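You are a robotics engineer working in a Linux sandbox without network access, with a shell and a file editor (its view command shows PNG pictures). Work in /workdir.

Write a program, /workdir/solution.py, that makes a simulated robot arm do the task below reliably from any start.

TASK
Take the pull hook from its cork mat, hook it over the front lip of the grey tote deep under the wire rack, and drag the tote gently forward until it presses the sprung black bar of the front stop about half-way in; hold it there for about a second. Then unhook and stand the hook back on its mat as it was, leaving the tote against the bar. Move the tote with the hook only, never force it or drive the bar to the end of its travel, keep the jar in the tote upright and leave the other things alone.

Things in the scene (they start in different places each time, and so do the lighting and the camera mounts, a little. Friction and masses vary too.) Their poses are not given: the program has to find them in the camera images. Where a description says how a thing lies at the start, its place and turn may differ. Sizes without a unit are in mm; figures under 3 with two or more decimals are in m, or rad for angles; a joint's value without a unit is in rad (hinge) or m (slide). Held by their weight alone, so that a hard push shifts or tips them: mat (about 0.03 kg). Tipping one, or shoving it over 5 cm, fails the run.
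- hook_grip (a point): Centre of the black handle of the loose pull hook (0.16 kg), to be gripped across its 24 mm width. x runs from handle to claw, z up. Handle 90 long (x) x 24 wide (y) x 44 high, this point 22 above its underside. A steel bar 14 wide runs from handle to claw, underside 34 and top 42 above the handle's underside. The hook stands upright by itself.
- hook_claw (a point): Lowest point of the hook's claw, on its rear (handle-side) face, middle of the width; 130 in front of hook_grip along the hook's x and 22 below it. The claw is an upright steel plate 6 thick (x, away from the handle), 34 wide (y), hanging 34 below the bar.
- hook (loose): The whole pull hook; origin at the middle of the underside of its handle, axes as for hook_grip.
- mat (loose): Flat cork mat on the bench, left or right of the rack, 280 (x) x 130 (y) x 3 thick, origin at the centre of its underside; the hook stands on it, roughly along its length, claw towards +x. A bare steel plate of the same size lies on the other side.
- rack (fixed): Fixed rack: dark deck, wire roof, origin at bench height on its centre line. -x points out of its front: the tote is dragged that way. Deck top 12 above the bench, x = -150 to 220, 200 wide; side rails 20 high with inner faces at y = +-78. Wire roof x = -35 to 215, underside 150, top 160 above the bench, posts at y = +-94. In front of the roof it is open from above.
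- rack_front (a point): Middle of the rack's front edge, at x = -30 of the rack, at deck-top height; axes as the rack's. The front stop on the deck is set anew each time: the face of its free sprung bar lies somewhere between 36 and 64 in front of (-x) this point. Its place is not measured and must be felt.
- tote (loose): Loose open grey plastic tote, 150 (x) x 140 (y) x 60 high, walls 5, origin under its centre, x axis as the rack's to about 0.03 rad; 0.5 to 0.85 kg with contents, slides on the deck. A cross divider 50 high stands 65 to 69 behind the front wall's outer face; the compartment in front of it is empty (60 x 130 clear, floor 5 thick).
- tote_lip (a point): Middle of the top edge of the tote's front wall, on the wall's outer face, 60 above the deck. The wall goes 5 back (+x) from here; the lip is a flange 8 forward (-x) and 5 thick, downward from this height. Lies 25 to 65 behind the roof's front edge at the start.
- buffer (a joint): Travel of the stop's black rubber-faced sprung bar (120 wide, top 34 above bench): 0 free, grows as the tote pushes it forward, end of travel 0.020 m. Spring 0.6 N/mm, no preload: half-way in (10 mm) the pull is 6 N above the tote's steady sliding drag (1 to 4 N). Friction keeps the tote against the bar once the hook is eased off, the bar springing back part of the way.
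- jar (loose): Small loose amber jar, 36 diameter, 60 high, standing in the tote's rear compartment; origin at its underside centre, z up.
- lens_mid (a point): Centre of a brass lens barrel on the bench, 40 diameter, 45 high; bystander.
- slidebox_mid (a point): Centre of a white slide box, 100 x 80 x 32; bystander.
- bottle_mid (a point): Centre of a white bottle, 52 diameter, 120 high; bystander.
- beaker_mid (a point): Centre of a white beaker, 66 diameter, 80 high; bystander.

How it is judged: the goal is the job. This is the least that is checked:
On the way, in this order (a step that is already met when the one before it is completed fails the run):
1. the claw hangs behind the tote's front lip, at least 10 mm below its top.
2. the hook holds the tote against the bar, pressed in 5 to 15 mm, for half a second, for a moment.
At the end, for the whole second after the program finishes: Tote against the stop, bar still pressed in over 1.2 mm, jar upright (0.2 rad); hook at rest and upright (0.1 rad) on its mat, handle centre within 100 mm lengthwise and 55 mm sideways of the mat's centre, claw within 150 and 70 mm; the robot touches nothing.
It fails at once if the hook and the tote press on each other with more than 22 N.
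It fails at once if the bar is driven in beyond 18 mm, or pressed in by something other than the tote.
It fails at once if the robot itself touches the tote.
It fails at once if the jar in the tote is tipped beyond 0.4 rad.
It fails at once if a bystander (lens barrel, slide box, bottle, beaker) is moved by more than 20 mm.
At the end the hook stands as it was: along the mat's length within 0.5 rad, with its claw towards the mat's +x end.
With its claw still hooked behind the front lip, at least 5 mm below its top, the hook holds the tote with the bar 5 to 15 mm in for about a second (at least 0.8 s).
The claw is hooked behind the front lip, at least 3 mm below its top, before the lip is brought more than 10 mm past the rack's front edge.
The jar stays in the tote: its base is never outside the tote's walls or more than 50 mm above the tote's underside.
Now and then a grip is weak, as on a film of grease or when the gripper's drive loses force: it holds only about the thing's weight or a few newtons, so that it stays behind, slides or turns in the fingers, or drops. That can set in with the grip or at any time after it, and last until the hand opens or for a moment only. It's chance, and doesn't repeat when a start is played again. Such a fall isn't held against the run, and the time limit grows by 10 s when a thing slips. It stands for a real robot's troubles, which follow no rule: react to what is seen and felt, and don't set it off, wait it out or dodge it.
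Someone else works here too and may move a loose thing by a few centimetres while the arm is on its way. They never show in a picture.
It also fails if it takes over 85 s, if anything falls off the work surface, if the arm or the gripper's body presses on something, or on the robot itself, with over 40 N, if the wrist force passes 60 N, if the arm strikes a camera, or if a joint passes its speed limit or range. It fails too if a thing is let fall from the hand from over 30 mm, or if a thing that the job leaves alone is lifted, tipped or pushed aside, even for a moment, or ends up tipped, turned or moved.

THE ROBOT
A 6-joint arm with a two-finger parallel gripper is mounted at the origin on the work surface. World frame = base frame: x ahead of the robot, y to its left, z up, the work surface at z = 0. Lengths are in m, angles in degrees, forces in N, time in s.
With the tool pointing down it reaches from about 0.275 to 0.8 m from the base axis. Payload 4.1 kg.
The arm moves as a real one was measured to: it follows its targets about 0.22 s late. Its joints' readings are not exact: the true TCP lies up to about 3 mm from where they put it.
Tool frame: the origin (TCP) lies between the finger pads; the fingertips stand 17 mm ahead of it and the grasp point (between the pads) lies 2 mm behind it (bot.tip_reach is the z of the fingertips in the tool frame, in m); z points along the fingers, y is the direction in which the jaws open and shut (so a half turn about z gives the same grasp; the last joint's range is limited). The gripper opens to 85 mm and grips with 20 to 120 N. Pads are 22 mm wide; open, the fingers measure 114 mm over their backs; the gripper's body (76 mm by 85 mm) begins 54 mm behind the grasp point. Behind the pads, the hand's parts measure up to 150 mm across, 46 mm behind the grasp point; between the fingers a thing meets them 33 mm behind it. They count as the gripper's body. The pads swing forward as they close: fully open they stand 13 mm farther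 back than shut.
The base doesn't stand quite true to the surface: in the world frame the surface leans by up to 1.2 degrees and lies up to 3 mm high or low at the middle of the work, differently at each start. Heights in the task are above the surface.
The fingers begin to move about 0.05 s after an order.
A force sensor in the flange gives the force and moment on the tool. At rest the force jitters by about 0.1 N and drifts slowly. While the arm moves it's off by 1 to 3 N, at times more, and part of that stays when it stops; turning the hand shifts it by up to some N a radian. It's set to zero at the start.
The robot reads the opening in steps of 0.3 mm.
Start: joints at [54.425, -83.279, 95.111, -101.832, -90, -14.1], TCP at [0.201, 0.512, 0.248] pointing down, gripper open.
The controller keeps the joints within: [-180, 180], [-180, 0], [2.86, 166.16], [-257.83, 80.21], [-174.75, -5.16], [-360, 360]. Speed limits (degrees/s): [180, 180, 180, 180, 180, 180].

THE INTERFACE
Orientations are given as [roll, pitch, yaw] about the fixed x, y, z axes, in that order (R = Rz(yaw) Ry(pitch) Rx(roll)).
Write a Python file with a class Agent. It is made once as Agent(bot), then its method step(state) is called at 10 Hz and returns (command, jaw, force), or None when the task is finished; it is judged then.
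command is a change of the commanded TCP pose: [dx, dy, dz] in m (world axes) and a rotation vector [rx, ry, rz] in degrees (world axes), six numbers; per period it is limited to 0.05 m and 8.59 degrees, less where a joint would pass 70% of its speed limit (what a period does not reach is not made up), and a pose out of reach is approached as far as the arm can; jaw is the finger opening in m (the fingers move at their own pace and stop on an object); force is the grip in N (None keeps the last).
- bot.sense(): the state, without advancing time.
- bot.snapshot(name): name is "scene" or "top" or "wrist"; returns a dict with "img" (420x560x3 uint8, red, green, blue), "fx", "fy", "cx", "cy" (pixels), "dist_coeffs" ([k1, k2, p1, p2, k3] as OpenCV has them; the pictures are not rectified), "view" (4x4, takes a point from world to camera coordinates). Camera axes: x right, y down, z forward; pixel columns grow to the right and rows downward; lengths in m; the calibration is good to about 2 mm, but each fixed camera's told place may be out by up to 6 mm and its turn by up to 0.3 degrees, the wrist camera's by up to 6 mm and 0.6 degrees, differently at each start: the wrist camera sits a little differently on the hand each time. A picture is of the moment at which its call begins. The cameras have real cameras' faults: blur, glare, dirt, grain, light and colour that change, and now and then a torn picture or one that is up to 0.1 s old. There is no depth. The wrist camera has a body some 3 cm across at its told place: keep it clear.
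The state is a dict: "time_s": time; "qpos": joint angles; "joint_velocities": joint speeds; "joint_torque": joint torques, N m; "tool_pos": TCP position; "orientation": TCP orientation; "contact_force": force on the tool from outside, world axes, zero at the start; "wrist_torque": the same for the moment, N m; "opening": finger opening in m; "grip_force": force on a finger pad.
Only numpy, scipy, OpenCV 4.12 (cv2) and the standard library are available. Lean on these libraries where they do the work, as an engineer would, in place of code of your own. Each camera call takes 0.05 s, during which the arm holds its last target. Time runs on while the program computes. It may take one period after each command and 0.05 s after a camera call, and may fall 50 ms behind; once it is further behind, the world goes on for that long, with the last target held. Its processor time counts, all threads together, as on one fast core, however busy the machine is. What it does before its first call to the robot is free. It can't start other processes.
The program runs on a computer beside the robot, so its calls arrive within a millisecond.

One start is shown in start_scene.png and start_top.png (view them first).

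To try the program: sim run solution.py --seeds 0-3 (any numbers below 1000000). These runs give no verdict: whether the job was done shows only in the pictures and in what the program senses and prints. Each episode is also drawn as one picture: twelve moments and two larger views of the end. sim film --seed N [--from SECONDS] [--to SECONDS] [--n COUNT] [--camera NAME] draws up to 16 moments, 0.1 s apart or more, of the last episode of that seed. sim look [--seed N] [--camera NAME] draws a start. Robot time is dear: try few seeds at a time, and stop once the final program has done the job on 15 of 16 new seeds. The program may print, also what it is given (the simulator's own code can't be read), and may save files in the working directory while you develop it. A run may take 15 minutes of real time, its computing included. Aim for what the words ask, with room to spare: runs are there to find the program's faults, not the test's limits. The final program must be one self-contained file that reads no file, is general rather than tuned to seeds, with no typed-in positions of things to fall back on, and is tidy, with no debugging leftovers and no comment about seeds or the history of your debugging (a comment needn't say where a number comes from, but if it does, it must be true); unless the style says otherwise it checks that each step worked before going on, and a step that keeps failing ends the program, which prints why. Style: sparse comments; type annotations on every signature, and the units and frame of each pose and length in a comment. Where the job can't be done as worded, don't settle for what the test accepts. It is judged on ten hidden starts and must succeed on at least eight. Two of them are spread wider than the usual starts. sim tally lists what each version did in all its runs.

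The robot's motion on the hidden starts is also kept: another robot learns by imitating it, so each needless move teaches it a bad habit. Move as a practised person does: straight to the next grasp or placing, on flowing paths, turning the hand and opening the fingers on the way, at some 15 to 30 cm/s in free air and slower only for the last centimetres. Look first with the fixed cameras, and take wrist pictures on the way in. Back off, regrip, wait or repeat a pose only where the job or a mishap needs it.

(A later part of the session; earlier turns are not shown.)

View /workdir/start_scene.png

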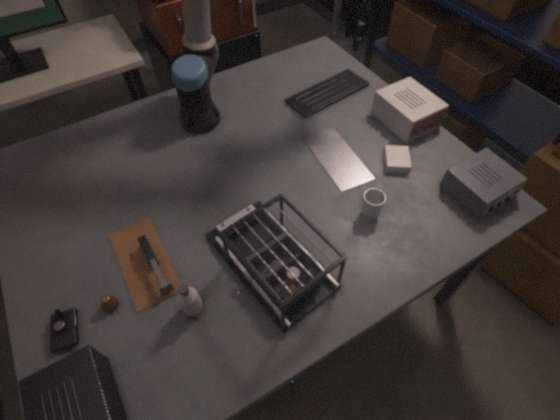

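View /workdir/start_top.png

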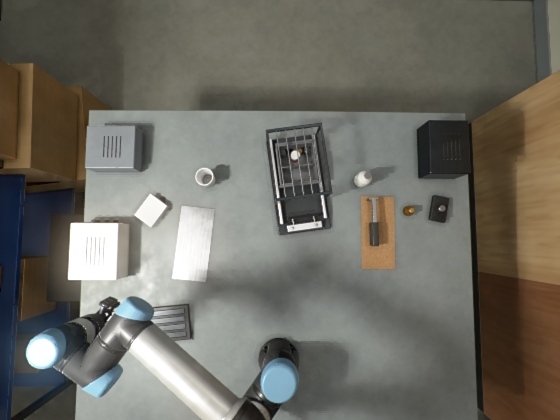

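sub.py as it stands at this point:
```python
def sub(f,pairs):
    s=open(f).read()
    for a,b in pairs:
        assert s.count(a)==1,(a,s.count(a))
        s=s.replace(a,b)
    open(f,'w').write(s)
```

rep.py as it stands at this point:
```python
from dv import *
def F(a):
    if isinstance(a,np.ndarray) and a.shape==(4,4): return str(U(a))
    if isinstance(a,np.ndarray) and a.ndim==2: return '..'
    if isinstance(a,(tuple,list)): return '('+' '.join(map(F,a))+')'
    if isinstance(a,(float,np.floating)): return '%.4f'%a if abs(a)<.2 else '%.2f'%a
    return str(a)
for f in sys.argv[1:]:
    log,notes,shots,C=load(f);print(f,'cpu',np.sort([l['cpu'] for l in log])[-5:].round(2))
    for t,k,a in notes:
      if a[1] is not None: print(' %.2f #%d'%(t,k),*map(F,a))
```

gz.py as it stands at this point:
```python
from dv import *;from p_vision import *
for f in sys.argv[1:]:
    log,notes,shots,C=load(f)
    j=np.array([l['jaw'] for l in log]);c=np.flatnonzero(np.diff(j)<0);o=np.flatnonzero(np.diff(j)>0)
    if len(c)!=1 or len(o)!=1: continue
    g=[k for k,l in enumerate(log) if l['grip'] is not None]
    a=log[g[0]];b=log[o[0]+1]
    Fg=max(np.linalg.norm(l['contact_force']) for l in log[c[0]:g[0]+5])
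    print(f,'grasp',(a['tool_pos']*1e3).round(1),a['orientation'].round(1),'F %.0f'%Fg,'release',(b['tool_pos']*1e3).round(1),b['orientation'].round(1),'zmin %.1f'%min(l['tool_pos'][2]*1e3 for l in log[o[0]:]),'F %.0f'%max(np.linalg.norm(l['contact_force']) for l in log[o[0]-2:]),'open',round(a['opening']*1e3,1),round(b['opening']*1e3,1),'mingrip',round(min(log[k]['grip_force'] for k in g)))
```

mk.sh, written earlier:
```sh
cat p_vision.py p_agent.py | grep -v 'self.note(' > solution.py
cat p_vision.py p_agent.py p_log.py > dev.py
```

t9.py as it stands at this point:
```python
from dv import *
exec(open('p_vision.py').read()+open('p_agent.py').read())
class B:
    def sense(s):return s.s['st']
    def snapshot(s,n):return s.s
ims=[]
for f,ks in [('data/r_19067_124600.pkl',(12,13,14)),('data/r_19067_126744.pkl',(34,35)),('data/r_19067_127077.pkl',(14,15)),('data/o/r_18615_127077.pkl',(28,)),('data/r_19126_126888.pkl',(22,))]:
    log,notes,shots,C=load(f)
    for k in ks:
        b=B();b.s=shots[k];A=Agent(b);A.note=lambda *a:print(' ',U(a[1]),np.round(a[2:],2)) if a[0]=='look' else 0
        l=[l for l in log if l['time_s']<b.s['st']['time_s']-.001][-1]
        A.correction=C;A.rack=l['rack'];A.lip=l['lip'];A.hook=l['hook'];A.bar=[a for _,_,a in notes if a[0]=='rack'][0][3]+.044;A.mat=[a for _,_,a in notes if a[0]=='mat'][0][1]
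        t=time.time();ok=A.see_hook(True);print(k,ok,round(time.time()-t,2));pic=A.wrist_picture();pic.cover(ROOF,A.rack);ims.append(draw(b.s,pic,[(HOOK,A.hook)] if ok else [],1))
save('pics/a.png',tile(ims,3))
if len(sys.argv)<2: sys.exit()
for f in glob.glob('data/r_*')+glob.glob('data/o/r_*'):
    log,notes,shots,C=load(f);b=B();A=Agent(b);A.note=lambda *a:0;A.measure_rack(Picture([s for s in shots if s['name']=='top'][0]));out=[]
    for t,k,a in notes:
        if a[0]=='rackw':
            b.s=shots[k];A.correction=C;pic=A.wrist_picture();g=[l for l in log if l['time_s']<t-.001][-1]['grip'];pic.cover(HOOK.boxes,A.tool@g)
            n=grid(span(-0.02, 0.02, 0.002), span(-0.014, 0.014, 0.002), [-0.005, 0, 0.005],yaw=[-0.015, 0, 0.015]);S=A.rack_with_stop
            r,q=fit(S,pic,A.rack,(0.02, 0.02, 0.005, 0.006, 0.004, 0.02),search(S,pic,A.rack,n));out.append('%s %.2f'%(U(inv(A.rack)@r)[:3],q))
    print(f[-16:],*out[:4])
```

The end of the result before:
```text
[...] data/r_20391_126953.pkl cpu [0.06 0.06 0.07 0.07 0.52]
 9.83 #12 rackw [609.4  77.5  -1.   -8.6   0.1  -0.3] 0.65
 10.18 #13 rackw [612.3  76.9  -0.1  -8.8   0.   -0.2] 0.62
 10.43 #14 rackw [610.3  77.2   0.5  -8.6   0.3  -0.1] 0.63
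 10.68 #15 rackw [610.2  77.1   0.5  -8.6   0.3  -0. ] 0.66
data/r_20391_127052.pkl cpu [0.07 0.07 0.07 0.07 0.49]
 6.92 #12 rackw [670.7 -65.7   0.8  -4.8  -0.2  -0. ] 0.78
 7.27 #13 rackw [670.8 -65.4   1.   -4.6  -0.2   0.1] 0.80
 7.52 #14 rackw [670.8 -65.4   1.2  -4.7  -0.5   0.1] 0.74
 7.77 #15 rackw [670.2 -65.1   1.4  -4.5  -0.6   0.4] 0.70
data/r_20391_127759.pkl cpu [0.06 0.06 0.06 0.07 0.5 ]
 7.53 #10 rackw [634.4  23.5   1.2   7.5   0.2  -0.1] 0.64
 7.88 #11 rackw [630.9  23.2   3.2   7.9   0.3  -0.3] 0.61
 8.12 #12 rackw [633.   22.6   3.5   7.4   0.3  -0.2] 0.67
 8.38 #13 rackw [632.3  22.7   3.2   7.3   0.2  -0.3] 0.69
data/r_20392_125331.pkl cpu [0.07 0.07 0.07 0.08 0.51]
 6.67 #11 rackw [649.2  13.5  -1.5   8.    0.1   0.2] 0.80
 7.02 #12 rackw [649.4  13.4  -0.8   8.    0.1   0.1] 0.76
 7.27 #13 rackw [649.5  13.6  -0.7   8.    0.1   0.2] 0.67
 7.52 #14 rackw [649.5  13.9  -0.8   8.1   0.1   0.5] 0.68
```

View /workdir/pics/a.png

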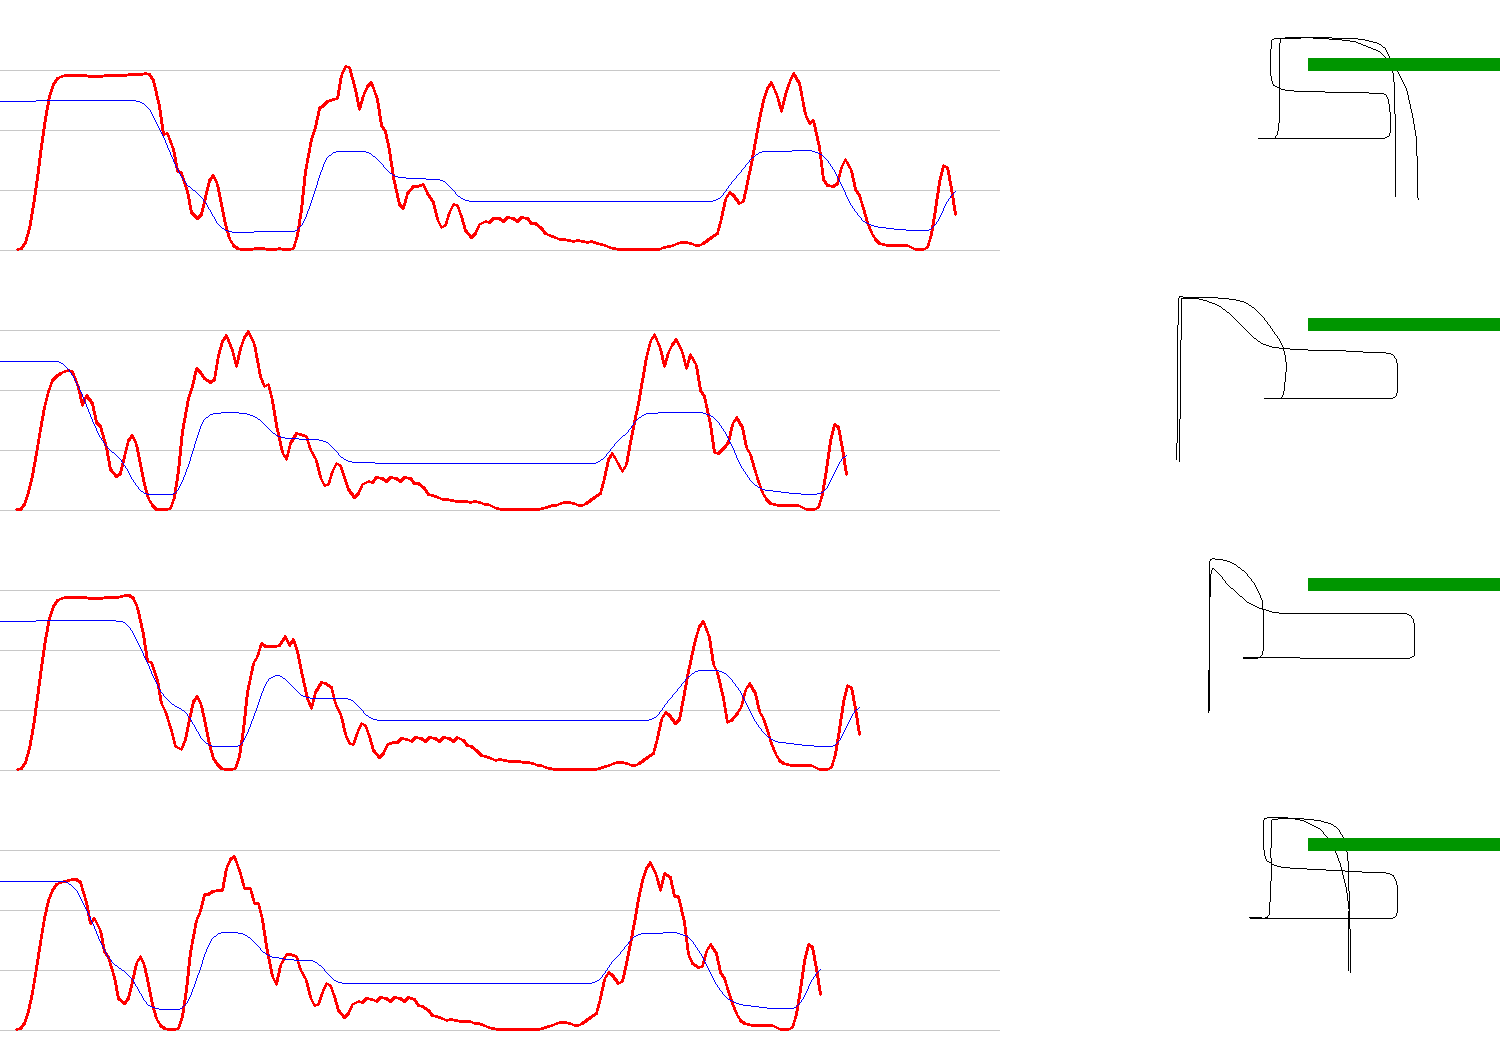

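```bash
cd /workdir && sed -n '1,50p' solution.py; sed -n '/^# -* motion/,$p' solution.py | head -420; python3 - <<'E'
import ast,re
s=open('/workdir/solution.py').read();t=ast.parse(s)
for n in ast.walk(t):
    if isinstance(n,ast.FunctionDef):
        if n.returns is None or any(a.annotation is None and a.arg!='self' for a in n.args.args): print('unannotated',n.name)
        if len(re.findall(r'\b'+n.name+r'\b',s))<2: print('unused',n.name)
for n in t.body:
    if isinstance(n,ast.Assign):
        for x in ast.walk(n.targets[0]):
            if isinstance(x,ast.Name) and len(re.findall(r'\b'+x.id+r'\b',s))<2: print('unused',x.id)
E
```

```text
"""Drag a tote against its sprung stop with a pull hook, then put the hook back.

Lengths are in m, angles in rad, forces in N and times in s, unless a comment says otherwise.
A pose is a 4x4 matrix (m) from a thing's own frame to the world frame, unless a comment names another.
Search ranges and nudges of a pose are in that pose's own frame.
"""
import itertools
from typing import Any, Iterator, Optional, Sequence

import cv2
import numpy as np
from scipy.spatial.transform import Rotation

cv2.setNumThreads(1)

Array = np.ndarray
Steps = Iterator[None]  # yields once per control period

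PERIOD = 0.1  # s
LAG = 0.25  # s, from a target to the arm being there
LEAN = np.radians(15)  # rad, the hand leans back from the claw to stay clear of the roof
GRIP_AT = np.array([0.015, 0.0, 0.027])  # m, TCP in the hook frame
BALANCE = np.array([0.02, 0.0, 0.026])  # m, rough centre of mass in the hook frame
NECK = np.array([0.042, 0.0, 0.042])  # m, hook frame: where the top of the bar meets the handle
CLAW = np.array([0.130, 0.0, 0.0])  # m, foot of the claw's rear face in the hook frame
# m, hook frame: points along the undersides of handle, bar and claw
UNDERSIDE = np.array([(x, 0, 0.034 * (0.046 < x < 0.131)) for x in np.arange(-0.045, 0.137, 0.003)])
DEEPEST = -0.064  # m, rack x of the TCP up to which the hand clears the roof
HOVER = 0.065  # m, world z of the TCP above the grasp until the wrist camera has confirmed it
JAW_OPEN = 0.070  # m, between the pads
GRIP_FORCE = 60.0  # N
CREEP = 0.0075  # m/s, for touching down: the arm is stiff and lags
MAT_TOP = 0.003  # m, mat frame
LIP_TOP = 0.072  # m, rack frame
WALL = 0.005  # m, thickness of the tote's front wall
ENTRY_Z = LIP_TOP + 0.017  # m, rack frame: claw's foot midway between lip and roof
CARRY_Z = ENTRY_Z + 0.004  # m, rack frame: the hook's underside on its way in and out
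CLEAR_Z = 0.135  # m, rack frame: the hook's underside while crossing the bench, above the bottle
HOOKED_Z = LIP_TOP - 0.021  # m, rack frame: claw's foot while dragging
GATE_X = -0.075  # m, rack frame: a claw in front of this is clear of the roof and its posts
MOUNT_TO_BAR = 0.044  # m, rack x from the middle of the stop's mount to the free bar's face
SPRING = 600.0  # N/m
DRAG = 2.5  # N, middle of the range of the tote's sliding drag
PRESS = 0.010  # m, half the bar's travel
ATTEMPTS = 10


def pose(x: float = 0.0, y: float = 0.0, z: float = 0.0, yaw: float = 0.0, pitch: float = 0.0,
         roll: float = 0.0) -> Array:
    """The pose with origin x, y, z (m) and these turns (rad) in its parent frame."""
# ---------------------------------------------------------------- motion

# Masks of the tool coordinates.
XY, Z, TURN = np.array([1, 1, 0, 0, 0, 0]), np.array([0, 0, 1, 0, 0, 0]), np.array([0, 0, 0, 1, 1, 1])
ALL = XY + Z + TURN


def coordinates(tool: Array) -> Array:
    """World x, y, z (m), yaw, pitch, roll (rad) of a tool pose; the yaw keeps the last joint in range."""
    q = unpose(tool @ FLIP)
    q[3] = (q[3] + np.pi / 2) % (2 * np.pi) - np.pi / 2
    return q


class Motion:
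    """The commanded tool coordinates (m and rad, world frame), as a sum of smooth, overlapping strokes."""

    def __init__(self, q: Array) -> None:
        self.q, self.goal, self.rate = q.copy(), q.copy(), np.zeros(6)
        self.clock = 0.0
        self.strokes: list[tuple[Array, float, float]] = []

    def add(self, change: Array, duration: float, delay: float = 0.0) -> None:
        self.strokes.append((change, self.clock + delay, duration))
        self.goal = self.goal + change

    def to(self, q: Array, duration: float, delay: float = 0.0, axes: Array = ALL) -> None:
        self.add((q - self.goal) * axes, duration, delay)

    def halt(self, coast: float = 0.08) -> None:
        """Drop all strokes and come to rest within the way covered in coast (s) at the present speed."""
        self.strokes, self.goal = [], self.q.copy()
        self.add(coast * self.rate, 0.2)

    def left(self) -> float:
        return max([start + duration - self.clock for _, start, duration in self.strokes], default=0.0)

    def time_to(self, q: Array) -> float:
        """Duration (s) of a free stroke to q within the speeds of the tool and the last joint."""
        turn = q[3] - self.goal[3]
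        swing = np.arctan2(q[1], q[0]) - np.arctan2(self.goal[1], self.goal[0])
        cruise = max(np.linalg.norm(q[:3] - self.goal[:3]) / 0.30, abs(turn) / 1.35, abs(turn - swing) / 1.85)
        return cruise + 0.8

    def advance(self) -> None:
        self.clock += PERIOD
        self.strokes = [s for s in self.strokes if s[1] + s[2] > self.clock + 1e-6]
        q = self.goal - sum(change * (1 - self.progress(self.clock - start, duration))
                            for change, start, duration in self.strokes)
        self.q, self.rate = q, (q - self.q) / PERIOD

    @staticmethod
    def progress(t: float, duration: float) -> float:
        """Share of a stroke done after t: cosine ramps of the speed, level in between."""
        if t > duration / 2:
            return 1 - Motion.progress(duration - t, duration)
        t, ramp = max(t, 0.0), min(0.8, duration / 2)
        done = (t - ramp / np.pi * np.sin(np.pi * t / ramp)) / 2 if t < ramp else t - ramp / 2
        return done / (duration - ramp)


def feel_bar(travel: Array, pull: Array, expected: float) -> float:
    """Where the pull (N) starts to rise from the steady drag; travel, expected and result in m along the drag."""
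    knees = expected + span(-0.012, 0.014, 0.0002)
    # Friction at the claw loads or unloads the tote, which changes the apparent spring rate.
    rates = SPRING * np.array([0.75, 0.9, 1.05, 1.2])
    drag = pull - rates[:, None, None] * np.maximum(travel - knees[:, None], 0)
    misfit = drag.var(2) * len(pull) / 0.7 ** 2 + ((drag.mean(2) - DRAG) / 1.8) ** 2
    return float(knees[(misfit.min(0) + ((knees - expected) / 0.004) ** 2).argmin()])


# ---------------------------------------------------------------- the job

class Failure(Exception):
    """The job cannot go on."""


class Mishap(Exception):
    """A step went wrong and is to be tried again."""


class Slip(Mishap):
    """The hook is not held as it must be, and is to be gripped anew."""


class WeakGrip(Slip):
    """The pads lost their force while the hook was over its mat."""


class Agent:
    def __init__(self, bot: Any) -> None:
        self.bot = bot
        self.state: dict = {}
        self.motion = Motion(np.zeros(6))
        self.jaw = JAW_OPEN  # m
        self.correction = np.eye(4)  # m, from the wrist camera's told frame to its true one
        self.mat, self.rack = np.eye(4), np.eye(4)  # poses (m, world frame)
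        self.rack_from_top = np.eye(4)  # pose (m, world frame), as the top camera has it
        self.rack_with_stop = RACK
        self.hook = np.eye(4)  # pose (m, world frame), where it was last seen or held
        self.home = np.eye(4)  # pose (m, mat frame) at which the hook is put back
        self.mat_height_known = False  # from gripping the hook on it
        self.grip: Optional[Array] = None  # hook pose (m, tool frame) while it is held
        self.lip = self.bar = 0.0  # m, rack x of the tote's front face and of the free bar's face
        self.moments: list[Array] = []  # N m, world axes, one per period
        self.loosened = False  # the grip has faltered, so the hook may hang lower than it seems
        self.pressed = False
        self.job = self.run()

    def step(self, state: dict) -> Optional[tuple[Array, float, float]]:
        if not self.state:
            self.motion = Motion(coordinates(tool_pose(state)))
        self.state = state
        self.moments.append(np.array(state["wrist_torque"]))
        try:
            next(self.job)
        except StopIteration:
            return None
        except Failure as why:
            print(f"Stopped: {why}")
            return None
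        before = pose(*self.motion.q)
        self.motion.advance()
        after = pose(*self.motion.q)
        turn = Rotation.from_matrix(after[:3, :3] @ before[:3, :3].T).as_rotvec(degrees=True)
        return np.r_[after[:3, 3] - before[:3, 3], turn], self.jaw, GRIP_FORCE

    def run(self) -> Steps:
        self.measure_rack(self.look_around())
        self.head_for_hook()
        mishap: Optional[Mishap] = None
        for _ in range(ATTEMPTS):
            try:
                if mishap:
                    yield from self.recover(mishap)
                    if self.pressed and self.grip is None and self.hook_is_home():
                        break
                if self.grip is None:
                    yield from self.pick(lost=mishap is not None)
                if not self.pressed:
                    yield from self.hook_on()
                    yield from self.press()
                yield from self.put_back()
                break
            except Mishap as what:
                print(f"{self.state['time_s']:.1f} s: {what}")
                self.motion.halt()
                mishap = what
        else:
            raise Failure(f"too many mishaps; the last: {mishap}")
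        x, y, _, yaw, _, _ = unpose(inv(self.mat) @ self.hook)  # m and rad, mat frame
        print(f"{self.state['time_s']:.1f} s: done; the hook stands {1000 * abs(x):.0f} mm along and "
              f"{1000 * abs(y):.0f} mm across from the mat's centre, turned {np.arctan(np.tan(yaw)):.2f} rad")

    # ------------------------------------------------------------ sensing

    @property
    def tool(self) -> Array:
        """The measured tool pose (m, world frame)."""
        return tool_pose(self.state)

    def claw(self) -> Array:
        """The foot of the claw (m, rack frame)."""
        return apply(inv(self.rack) @ self.hook, CLAW)

    def over_mat(self) -> bool:
        x, y, _ = apply(inv(self.mat) @ self.hook, BALANCE)  # m, mat frame
        return abs(x) < 0.1 and abs(y) < 0.045

    def over_tote(self) -> bool:
        x, y, _ = self.claw()  # m, rack frame
        return self.lip < x < self.lip + 0.065 and abs(y) < 0.05

    def hooked(self) -> bool:
        return self.over_tote() and self.claw()[2] < LIP_TOP - 0.004

    def depth(self) -> float:
        """Where the claw is lowered behind the lip (m, rack x)."""
        return self.lip + WALL + float(np.interp(self.lip, (0.01, 0.03), (0.02, 0.014)))

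    def follow_hand(self) -> None:
        """Move the held hook along with the hand, and the tote along with the claw."""
        hooked = self.hooked()
        self.hook = self.tool @ self.grip
        if hooked:
            self.lip = min(self.lip, self.claw()[0] - WALL)

    def hook_is_home(self) -> bool:
        x, y, _, yaw, _, _ = unpose(inv(self.mat @ self.home) @ self.hook)  # m and rad, frame of the home pose
        return abs(x) < 0.025 and abs(y) < 0.015 and abs(yaw) < 0.15

    def wrist_picture(self) -> Picture:
        self.state = self.bot.sense()
        pic = Picture(self.bot.snapshot("wrist"), self.correction)
        pic.cover(hand_boxes(self.state["opening"]), self.tool)
        return pic

    def look_around(self) -> Picture:
        """Calibrate the wrist camera on the open fingers; find the mat and the hook in a top picture."""
        for _ in range(3):
            pic = Picture(self.bot.snapshot("wrist"))
            pic.blind[345:] = 1
            offsets = span(-0.008, 0.008, 0.001)  # m, tool frame
            start = search(PADS, pic, self.tool, grid(offsets, offsets, offsets[::2]))
            pads, share = fit(PADS, pic, self.tool, (0.004, 0.004, 0.004, 1e-4, 1e-4, 0.005), start, (3, 2))
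            if share > 0.5:
                self.correction = pic.view @ pads @ inv(pic.view @ self.tool)
                break
        for _ in range(5):
            top = Picture(self.bot.snapshot("top"))
            self.mat, self.hook, share = survey(top)
            if share > 0.45:
                self.home = home_on_mat(inv(self.mat) @ self.hook)
                return top
        raise Failure("the top camera does not show the hook on its mat")

    def measure_rack(self, top: Picture) -> None:
        for _ in range(5):
            self.rack, share = find_rack(top)
            mount, strength = find_bands(top, self.rack, MOUNT_BANDS, MOUNT_RANGE)  # m, rack x
            if share > 0.6 and strength > 1.0:
                self.bar = mount + MOUNT_TO_BAR
                self.lip, _ = find_bands(top, self.rack, TOTE_BANDS, span(self.bar, REARMOST, 0.001))
                self.rack_from_top = self.rack
                stop = (1000 * mount - 12, 1000 * mount + 12, -65, 65, 12, 34)  # mm, rack frame
                self.rack_with_stop = Shape(RACK_FRAME, [*RAILS, stop], 0.007)
                return
            top = Picture(self.bot.snapshot("top"))
        raise Failure("the top camera does not show the rack")

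    def see_tote(self) -> bool:
        """Update the lip's place from the top camera; a change takes two pictures that agree."""
        found = [self.lip]  # m, rack x
        places = span(self.bar - 2 * PRESS, min(self.lip + 0.13, REARMOST), 0.001)  # m, rack x
        for _ in range(4):
            top = Picture(self.bot.snapshot("top"))
            lip, strength = find_bands(top, self.rack_from_top, TOTE_BANDS, places)
            if strength > 1.2 and min(abs(lip - other) for other in found) < 0.006:
                self.lip = lip
                return True
            found.append(lip)
        return False

    def follow_mat(self, pic: Picture, error: float) -> bool:
        """Take up a move of the mat that is larger than the camera's error (m)."""
        mat, share = find_mat(pic, self.mat)
        if share < 0.7:  # its ends are out of sight, so only the sides count
            mat = mat @ pose((inv(mat) @ self.mat)[0, 3])
        x, y, _, yaw, _, _ = unpose(inv(self.mat) @ mat)  # m and rad, mat frame
        moved = share > 0.4 and np.hypot(x, y) + 0.1 * abs(yaw) > error
        if moved:
            self.mat = self.mat @ pose(x, y, 0, yaw)
        return moved

    def see_slip(self) -> tuple[Picture, Optional[Array]]:
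        """A wrist picture with the hook marked blind, and the hook's pose (m, tool frame) if it has slipped."""
        pic = self.wrist_picture()
        self.follow_hand()
        hand = pic.blind.copy()
        pic.cover(ROOF, self.rack)
        slipped = find_slip(pic, self.hook)
        pic.blind = hand
        pic.cover(HOOK.boxes, self.hook)
        return pic, None if slipped is None else inv(self.tool) @ slipped

    def check_grip(self) -> Picture:
        """Raise Slip if two wrist pictures agree that the hook has moved in the fingers."""
        for _ in range(2):
            pic, slipped = self.see_slip()
            if slipped is None:
                return pic
        self.hook, self.grip = self.tool @ slipped, slipped
        raise Slip("the hook slipped in the fingers")

    def resting(self, hook: Array) -> Array:
        """The pose (m, world frame) in which the upright hook lies on the mat, bench, rack or tote below it."""
        x, y, _ = apply(inv(self.mat) @ hook, BALANCE)  # m, mat frame
        if np.hypot(x / 0.2, y / 0.11) < 1:
            floor, blocks = self.mat, boxes_from_mm([(-140, 140, -65, 65, 0, 3)])
        else:
            lip, bar = 1000 * self.lip, 1000 * self.bar  # mm, rack x
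            floor, blocks = self.rack, np.concatenate([RACK.boxes[[0, -2, -1]], boxes_from_mm([
                (bar - 56, bar, -65, 65, 0, 35), (lip - 8, lip, -70, 70, 0, 72)])])
        return floor @ settle(inv(floor) @ hook, blocks)

    def see_hook(self, lost: bool = False) -> bool:
        """Update the hook's pose, and the mat's, from a wrist picture; a lost hook is sought more widely."""
        pic = self.wrist_picture()
        if not self.mat_height_known:
            mat, share = find_mat(pic, self.mat)
            if share > 0.7:
                self.mat = mat
        elif np.linalg.norm((self.hook - self.mat)[:2, 3]) < 0.2:
            self.follow_mat(pic, 0.005)
        pic.cover(ROOF, self.rack)
        near = self.resting(self.hook)  # pose (m, world frame)
        on_mat = np.linalg.norm((near - self.mat)[:2, 3]) < 0.16
        found = [find_hook(pic, near, (-0.12, 0.21), (-0.1, 0.1), span(-0.42, 0.42, 0.06))] if on_mat else []
        if not found or found[0][1] < 0.75:
            found.append(fit_hook(pic, near, 1.5))
        if lost:
            found.append(fit_hook(pic, self.resting(fit_hook(pic, near, 2.5)[0]), 2.0))
        ranked = [(hook_score(pic, T, share, 0.3), T) for T, share in found]
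        if lost and max(score for score, _ in ranked) < 0.25:
            ranked += [(hook_score(pic, T, share, 0.68), T) for T, share in self.fallen_hooks(pic, near)]
        score, hook = max(ranked, key=lambda entry: entry[0])
        if score > 0:
            self.hook = hook
        return score > 0

    def fallen_hooks(self, pic: Picture, near: Array) -> Iterator[tuple[Array, float]]:
        """Poses (m, world frame) and fits of all that looks like a resting hook around the pose near."""
        eye = pic.eye(np.eye(4))
        for neck in neck_candidates(pic, pose(*near[:3, 3], unpose(near)[3])):
            tried: list[float] = []
            for pitch in (0.0, -0.5):
                T = neck @ pose(pitch=pitch) @ pose(*-NECK)
                for _ in range(2):  # settle it, then slide it back onto its line of sight
                    T = self.resting(T)
                    here, ray = apply(T, NECK), neck[:3, 3] - eye
                    T[:3, 3] += eye + ray * (here[2] - eye[2]) / ray[2] - here
                if all(abs(unpose(T)[4] - other) > 0.05 for other in tried):
                    tried.append(unpose(T)[4])
                    yield fit_hook(pic, self.resting(fit_hook(pic, T, 2.0)[0]), 2.0)

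    # ------------------------------------------------------------ moving

    def wait(self, duration: float, touchy: bool = False) -> Steps:
        """Let the strokes run, watching for a failing grip and, if touchy, for a knock."""
        for _ in range(round(duration / PERIOD)):
            yield
            if self.grip is None:
                continue
            if self.state["opening"] < 0.019:
                self.grip = None
                raise Slip("the hook left the fingers")
            self.follow_hand()
            if self.state["grip_force"] < 0.7 * GRIP_FORCE and not self.loosened:
                self.loosened = True
                if self.over_mat() and not self.pressed:
                    raise WeakGrip("the grip weakened at lift-off")
            if touchy and self.state["grip_force"] < 0.15 * GRIP_FORCE:
                raise Slip("the grip gave way")
            if touchy and np.linalg.norm(self.moments[-1] - self.moments[-4]) > 0.45:
                raise Mishap("the hook knocked against something")

    def travel(self, duration: float) -> Steps:
        """Wait, with a look at the grip every half second."""
        while duration > 0.55:
            yield from self.wait(0.5)
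            self.check_grip()
            duration -= 0.5
        yield from self.wait(duration)

    def holding(self, hook: Array) -> Array:
        """Tool coordinates that put the held hook at a pose (m, world frame), as far as the hand may lean."""
        q = coordinates(hook @ inv(self.grip))
        q[4] = np.clip(q[4], -LEAN - 0.06, LEAN)
        return q

    def at_rack(self, x: float, z: float) -> Array:
        """Tool coordinates for the claw's foot at x, z (m, rack frame) on the rack's centre line."""
        return self.holding(self.rack @ pose(x - CLAW[0], 0, z))

    def lift(self) -> None:
        """Start raising the hook to carrying height."""
        x, y, _, yaw, _, _ = unpose(inv(self.rack) @ self.hook)  # m and rad, rack frame
        q = self.holding(self.rack @ pose(x, y, CARRY_Z, yaw))
        droop = CARRY_Z - apply(inv(self.rack) @ pose(*q) @ FLIP @ self.grip, CLAW)[2]  # m, rack z
        q[2] += max(droop, 0.0)
        self.motion.to(q, 0.5 + 4.5 * abs(q[2] - self.motion.goal[2]), axes=Z + (0, 0, 0, 0, 1, 1))

    def leave_rack(self) -> float:
        """Start raising the hook and drawing it from under the roof; returns the time (s) until it is clear."""
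        self.lift()
        x, y, _ = self.claw()  # m, rack frame
        if x < GATE_X + 0.005 or abs(y) > 0.08:
            return 0.5
        duration = 0.5 + 7 * (x - GATE_X)
        self.motion.to(self.at_rack(GATE_X, CARRY_Z), duration, 0.5, XY)
        return duration

    def carry(self, q: Array, delay: float) -> float:
        """Start across to above the tool coordinates q, curving away from the rack; returns the time (s) it takes."""
        m = self.motion
        duration = m.time_to(q)
        if np.linalg.norm((q - m.goal)[:2]) > 0.15:
            m.add((CLEAR_Z - CARRY_Z) * Z, 0.8, delay - 0.1)
        forward = np.r_[self.rack[:2, 0], 0, 0, 0, 0]
        advance = forward @ (q - m.goal)  # m, rack x
        part = min(duration, max(0.6 * duration, 0.8 + abs(advance) / 0.25))
        m.add(advance * forward, part, delay if advance < 0 else delay + duration - part)
        m.to(q, duration, delay, XY + TURN)
        return delay + duration

    def grasp_coordinates(self) -> Array:
        """Tool coordinates (m and rad, world frame) for gripping the hook with the hand clear of the roof."""
        setback = np.clip(self.depth() - (CLAW - GRIP_AT)[0] - DEEPEST, 0, 0.04)  # m, along the hook's -x
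        q = coordinates(self.hook @ pose(-setback) @ GRASP)
        q[4] = max(q[4], -LEAN - 0.03)
        x, y, _ = apply(inv(self.rack), q[:3])  # m, rack frame
        if abs(y) < 0.1 and x > DEEPEST:
            q[:3] -= (x - DEEPEST) * self.hook[:3, 0]
        return q

    def head_for_hook(self) -> None:
        m, q = self.motion, self.grasp_coordinates()
        duration = max(m.time_to(q), 1.6)
        m.to(q, duration, axes=XY + TURN)
        m.to(q + HOVER * Z, 1.6, duration - 1.1, Z)

    # ------------------------------------------------------------ steps

    def pick(self, lost: bool) -> Steps:
        m = self.motion
        yield from self.wait(m.left() - 0.9)
        heights = [self.hook[2, 3]] * (2 if lost else 0)  # m, world z
        for _ in range(10):
            if self.see_hook():
                heights.append(self.hook[2, 3])
```

```bash
cd /workdir && export OPENBLAS_NUM_THREADS=1 && python3 - <<'E'
from sub import sub
sub('p_agent.py',[
("            pic.blind[345:] = 1\n","            pic.blind[345:] = 1  # the rows filled by the fingers' links\n"),
('''                break
        for _ in range(5):
            top = Picture''','''                break
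        else:
            print("The pads do not show clearly; going on with the wrist camera's told place")
        for _ in range(5):
            top = Picture'''),
("        self.pressed = False\n        self.job","        self.pressed = False  # the tote has been pressed against the bar and unhooked\n        self.job"),
])
E
sh mk.sh; mv data/r_* data/o/; (cat dev.py; cat <<'E'

DEEPEST=-0.092
_C=Agent
class Agent(_C):
    def head_for_hook(s):
        D=pose(.025,-.03,0,.0);s.hook=D@s.hook@pose(yaw=.2);s.mat=D@s.mat;s.lip-=.0
        super().head_for_hook()
    def put_back(s):
        if not hasattr(s,'once'): s.once=1;s.mat=pose(-.025,.03)@s.mat@pose(yaw=.1)
        return super().put_back()
E
) > hack.py; sim run hack.py --seeds 60-61; python3 rep.py data/r_* | cut -c1-130 | grep -v -E 'mount|rackw'; python3 gz.py data/r_*
```

```text
seed 60: ran (23.1 s, 0.2 s of it while the program computed)
  peaks (forces smoothed over 0.04 s; joint_speed as a share of its limit): {'wrist_N': 9.35, 'joint_speed': 0.33}
  printed:
    /workdir/data/r_20468_128290.pkl
    13.5 s: held the tote 10 mm past the felt touch of the bar, pulling 7.9 N
    21.8 s: done; the hook stands 19 mm along and 19 mm across from the mat's centre, turned -0.04 rad
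    END pressed-in mm 8.0 hook on mat [-19.  19.  -3.]
seed 61: ran (22.17 s, 0.17 s of it while the program computed)
  peaks (forces smoothed over 0.04 s; joint_speed as a share of its limit): {'wrist_N': 9.84, 'joint_speed': 0.33}
  printed:
    /workdir/data/r_20468_124433.pkl
    13.4 s: held the tote 10 mm past the felt touch of the bar, pulling 7.9 N
    20.8 s: done; the hook stands 23 mm along and 0 mm across from the mat's centre, turned -0.12 rad
    END pressed-in mm 12.0 hook on mat [-23.  -0.  -7.]
seed 60 drawn, picture: /workdir/pics/film_57_60.png
seed 61 drawn, picture: /workdir/pics/film_57_61.png
2 run
data/r_20468_124433.pkl cpu [0.07 0.07 0.07 0.08 0.37]
 0.00 #0 cal [-1.8 -3.2  2.1  0.1 -0.  -0. ] 0.74
 0.00 #1 survey [532.6 346.7   0.   -8.4   0.    0. ] [510.3 350.8   3.  -17.5  -0.   -0. ] 0.96
 0.00 #1 rack [659.7  46.9  -2.1   3.2  -0.1  -0.1] 0.79 -0.1220 4.00
 2.17 #2 mat [528.1 347.7   0.1  -8.4  -0.1  -0. ] 1.00
 2.17 #2 look [506.2 351.    3.4 -16.9  -0.1  -0. ] 0.33
 2.52 #3 mat [528.3 348.2   0.3  -8.4  -0.1  -0. ] 1.00
 2.52 #3 look [506.4 350.8   3.8 -16.6  -0.1  -0. ] 0.38
 2.88 #4 mat [528.3 348.5   0.4  -8.3  -0.1   0. ] 1.00
 2.88 #4 look [507.7 350.7   3.8 -16.5  -0.1   0. ] 0.37
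 3.12 #5 mat [528.3 348.7   0.4  -8.4  -0.1   0.1] 1.00
 3.12 #5 look [505.8 351.4   5.9 -16.6  -0.1   0.1] 0.39
 4.38 #6 grip [ 7.9  0.  -0.5  0.   0.   0. ] [ 4.7 -0.3 -0.1  0.  -0.   0. ] 0.92
 6.17 #10 lip 0.0060 3.32
 13.43 #29 felt .. 0.0730 0.0782 7.91
 15.18 #32 mat [532.5 346.7  -0.1  -8.4  -0.1   0.1] 1.00
 16.93 #35 lip -0.0900 4.29
 17.27 #36 mat [528.2 348.1   0.5  -8.3  -0.1   0.1] 1.00
 17.62 #37 mat [528.2 348.5   0.2  -8.4  -0.1   0.1] 1.00
 20.82 #39 mat [528.5 348.6   0.3  -8.4  -0.1   0.1] 1.00
 20.82 #39 look [509.3 350.1   4.9 -15.5  -0.1   0.1] 0.35
data/r_20468_128290.pkl cpu [0.06 0.06 0.07 0.07 0.43]
 0.00 #0 cal [ 5.4  3.1  1.3  0.1 -0.  -0. ] 0.68
 0.00 #1 survey [474.6 297.1   0.   -6.7   0.    0. ] [455.8 321.5   3.   -9.2  -0.   -0. ] 0.93
 0.00 #1 rack [ 648.4 -177.6    0.4    8.2   -0.1    0.1] 0.83 -0.1130 4.00
 2.10 #2 mat [468.1 298.1   0.7  -7.   -0.    0. ] 1.00
 2.10 #2 look [448.2 320.2   4.1  -7.7  -0.    0. ] 0.41
 2.45 #3 mat [468.2 298.6   0.5  -6.9  -0.1   0. ] 1.00
 2.45 #3 look [448.3 320.5   3.9  -7.6  -0.1   0. ] 0.38
 2.80 #4 mat [468.2 298.9   0.6  -6.9  -0.2   0. ] 1.00
 2.80 #4 look [448.5 320.5   3.5  -7.5  -0.2   0.1] 0.35
 3.05 #5 mat [468.2 298.9   0.3  -6.9  -0.4   0.1] 1.00
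 3.05 #5 look [448.8 320.7   3.1  -7.5  -0.4   0.1] 0.37
 4.30 #6 grip [10.9  0.  -0.4 -0.   0.   0. ] [11.7 -0.1 -0.8  0.2  0.   0. ] 0.94
 6.85 #11 lip 0.0090 4.08
 13.50 #28 felt .. 0.0640 0.0642 7.92
 15.25 #31 mat [474.6 297.2  -1.3  -6.7  -0.4   0. ] 1.00
 17.85 #35 lip -0.0770 5.93
 18.20 #36 mat [468.  298.8   0.6  -6.9  -0.4   0.1] 1.00
 18.55 #37 mat [467.9 299.    1.1  -7.   -0.4   0. ] 1.00
 21.75 #39 mat [468.3 298.9   0.5  -6.9  -0.5   0.1] 0.93
 21.75 #39 look [451.4 319.7   3.1  -9.5  -0.4   0.1] 0.39
data/r_20468_124433.pkl grasp [514.5 348.9  31.3] [-179.9  -15.2  -16.5] F 10 release [517.7 348.7  32.5] [-179.9  -15.1  -15.3] zmin 32.4 F 5 open 23.2 23.2 mingrip 59
data/r_20468_128290.pkl grasp [452.5 320.1  31.3] [-179.9  -15.3   -7.5] F 10 release [455.  319.6  32.7] [-179.9  -15.4   -9.4] zmin 32.6 F 5 open 23.2 23.2 mingrip 59
```

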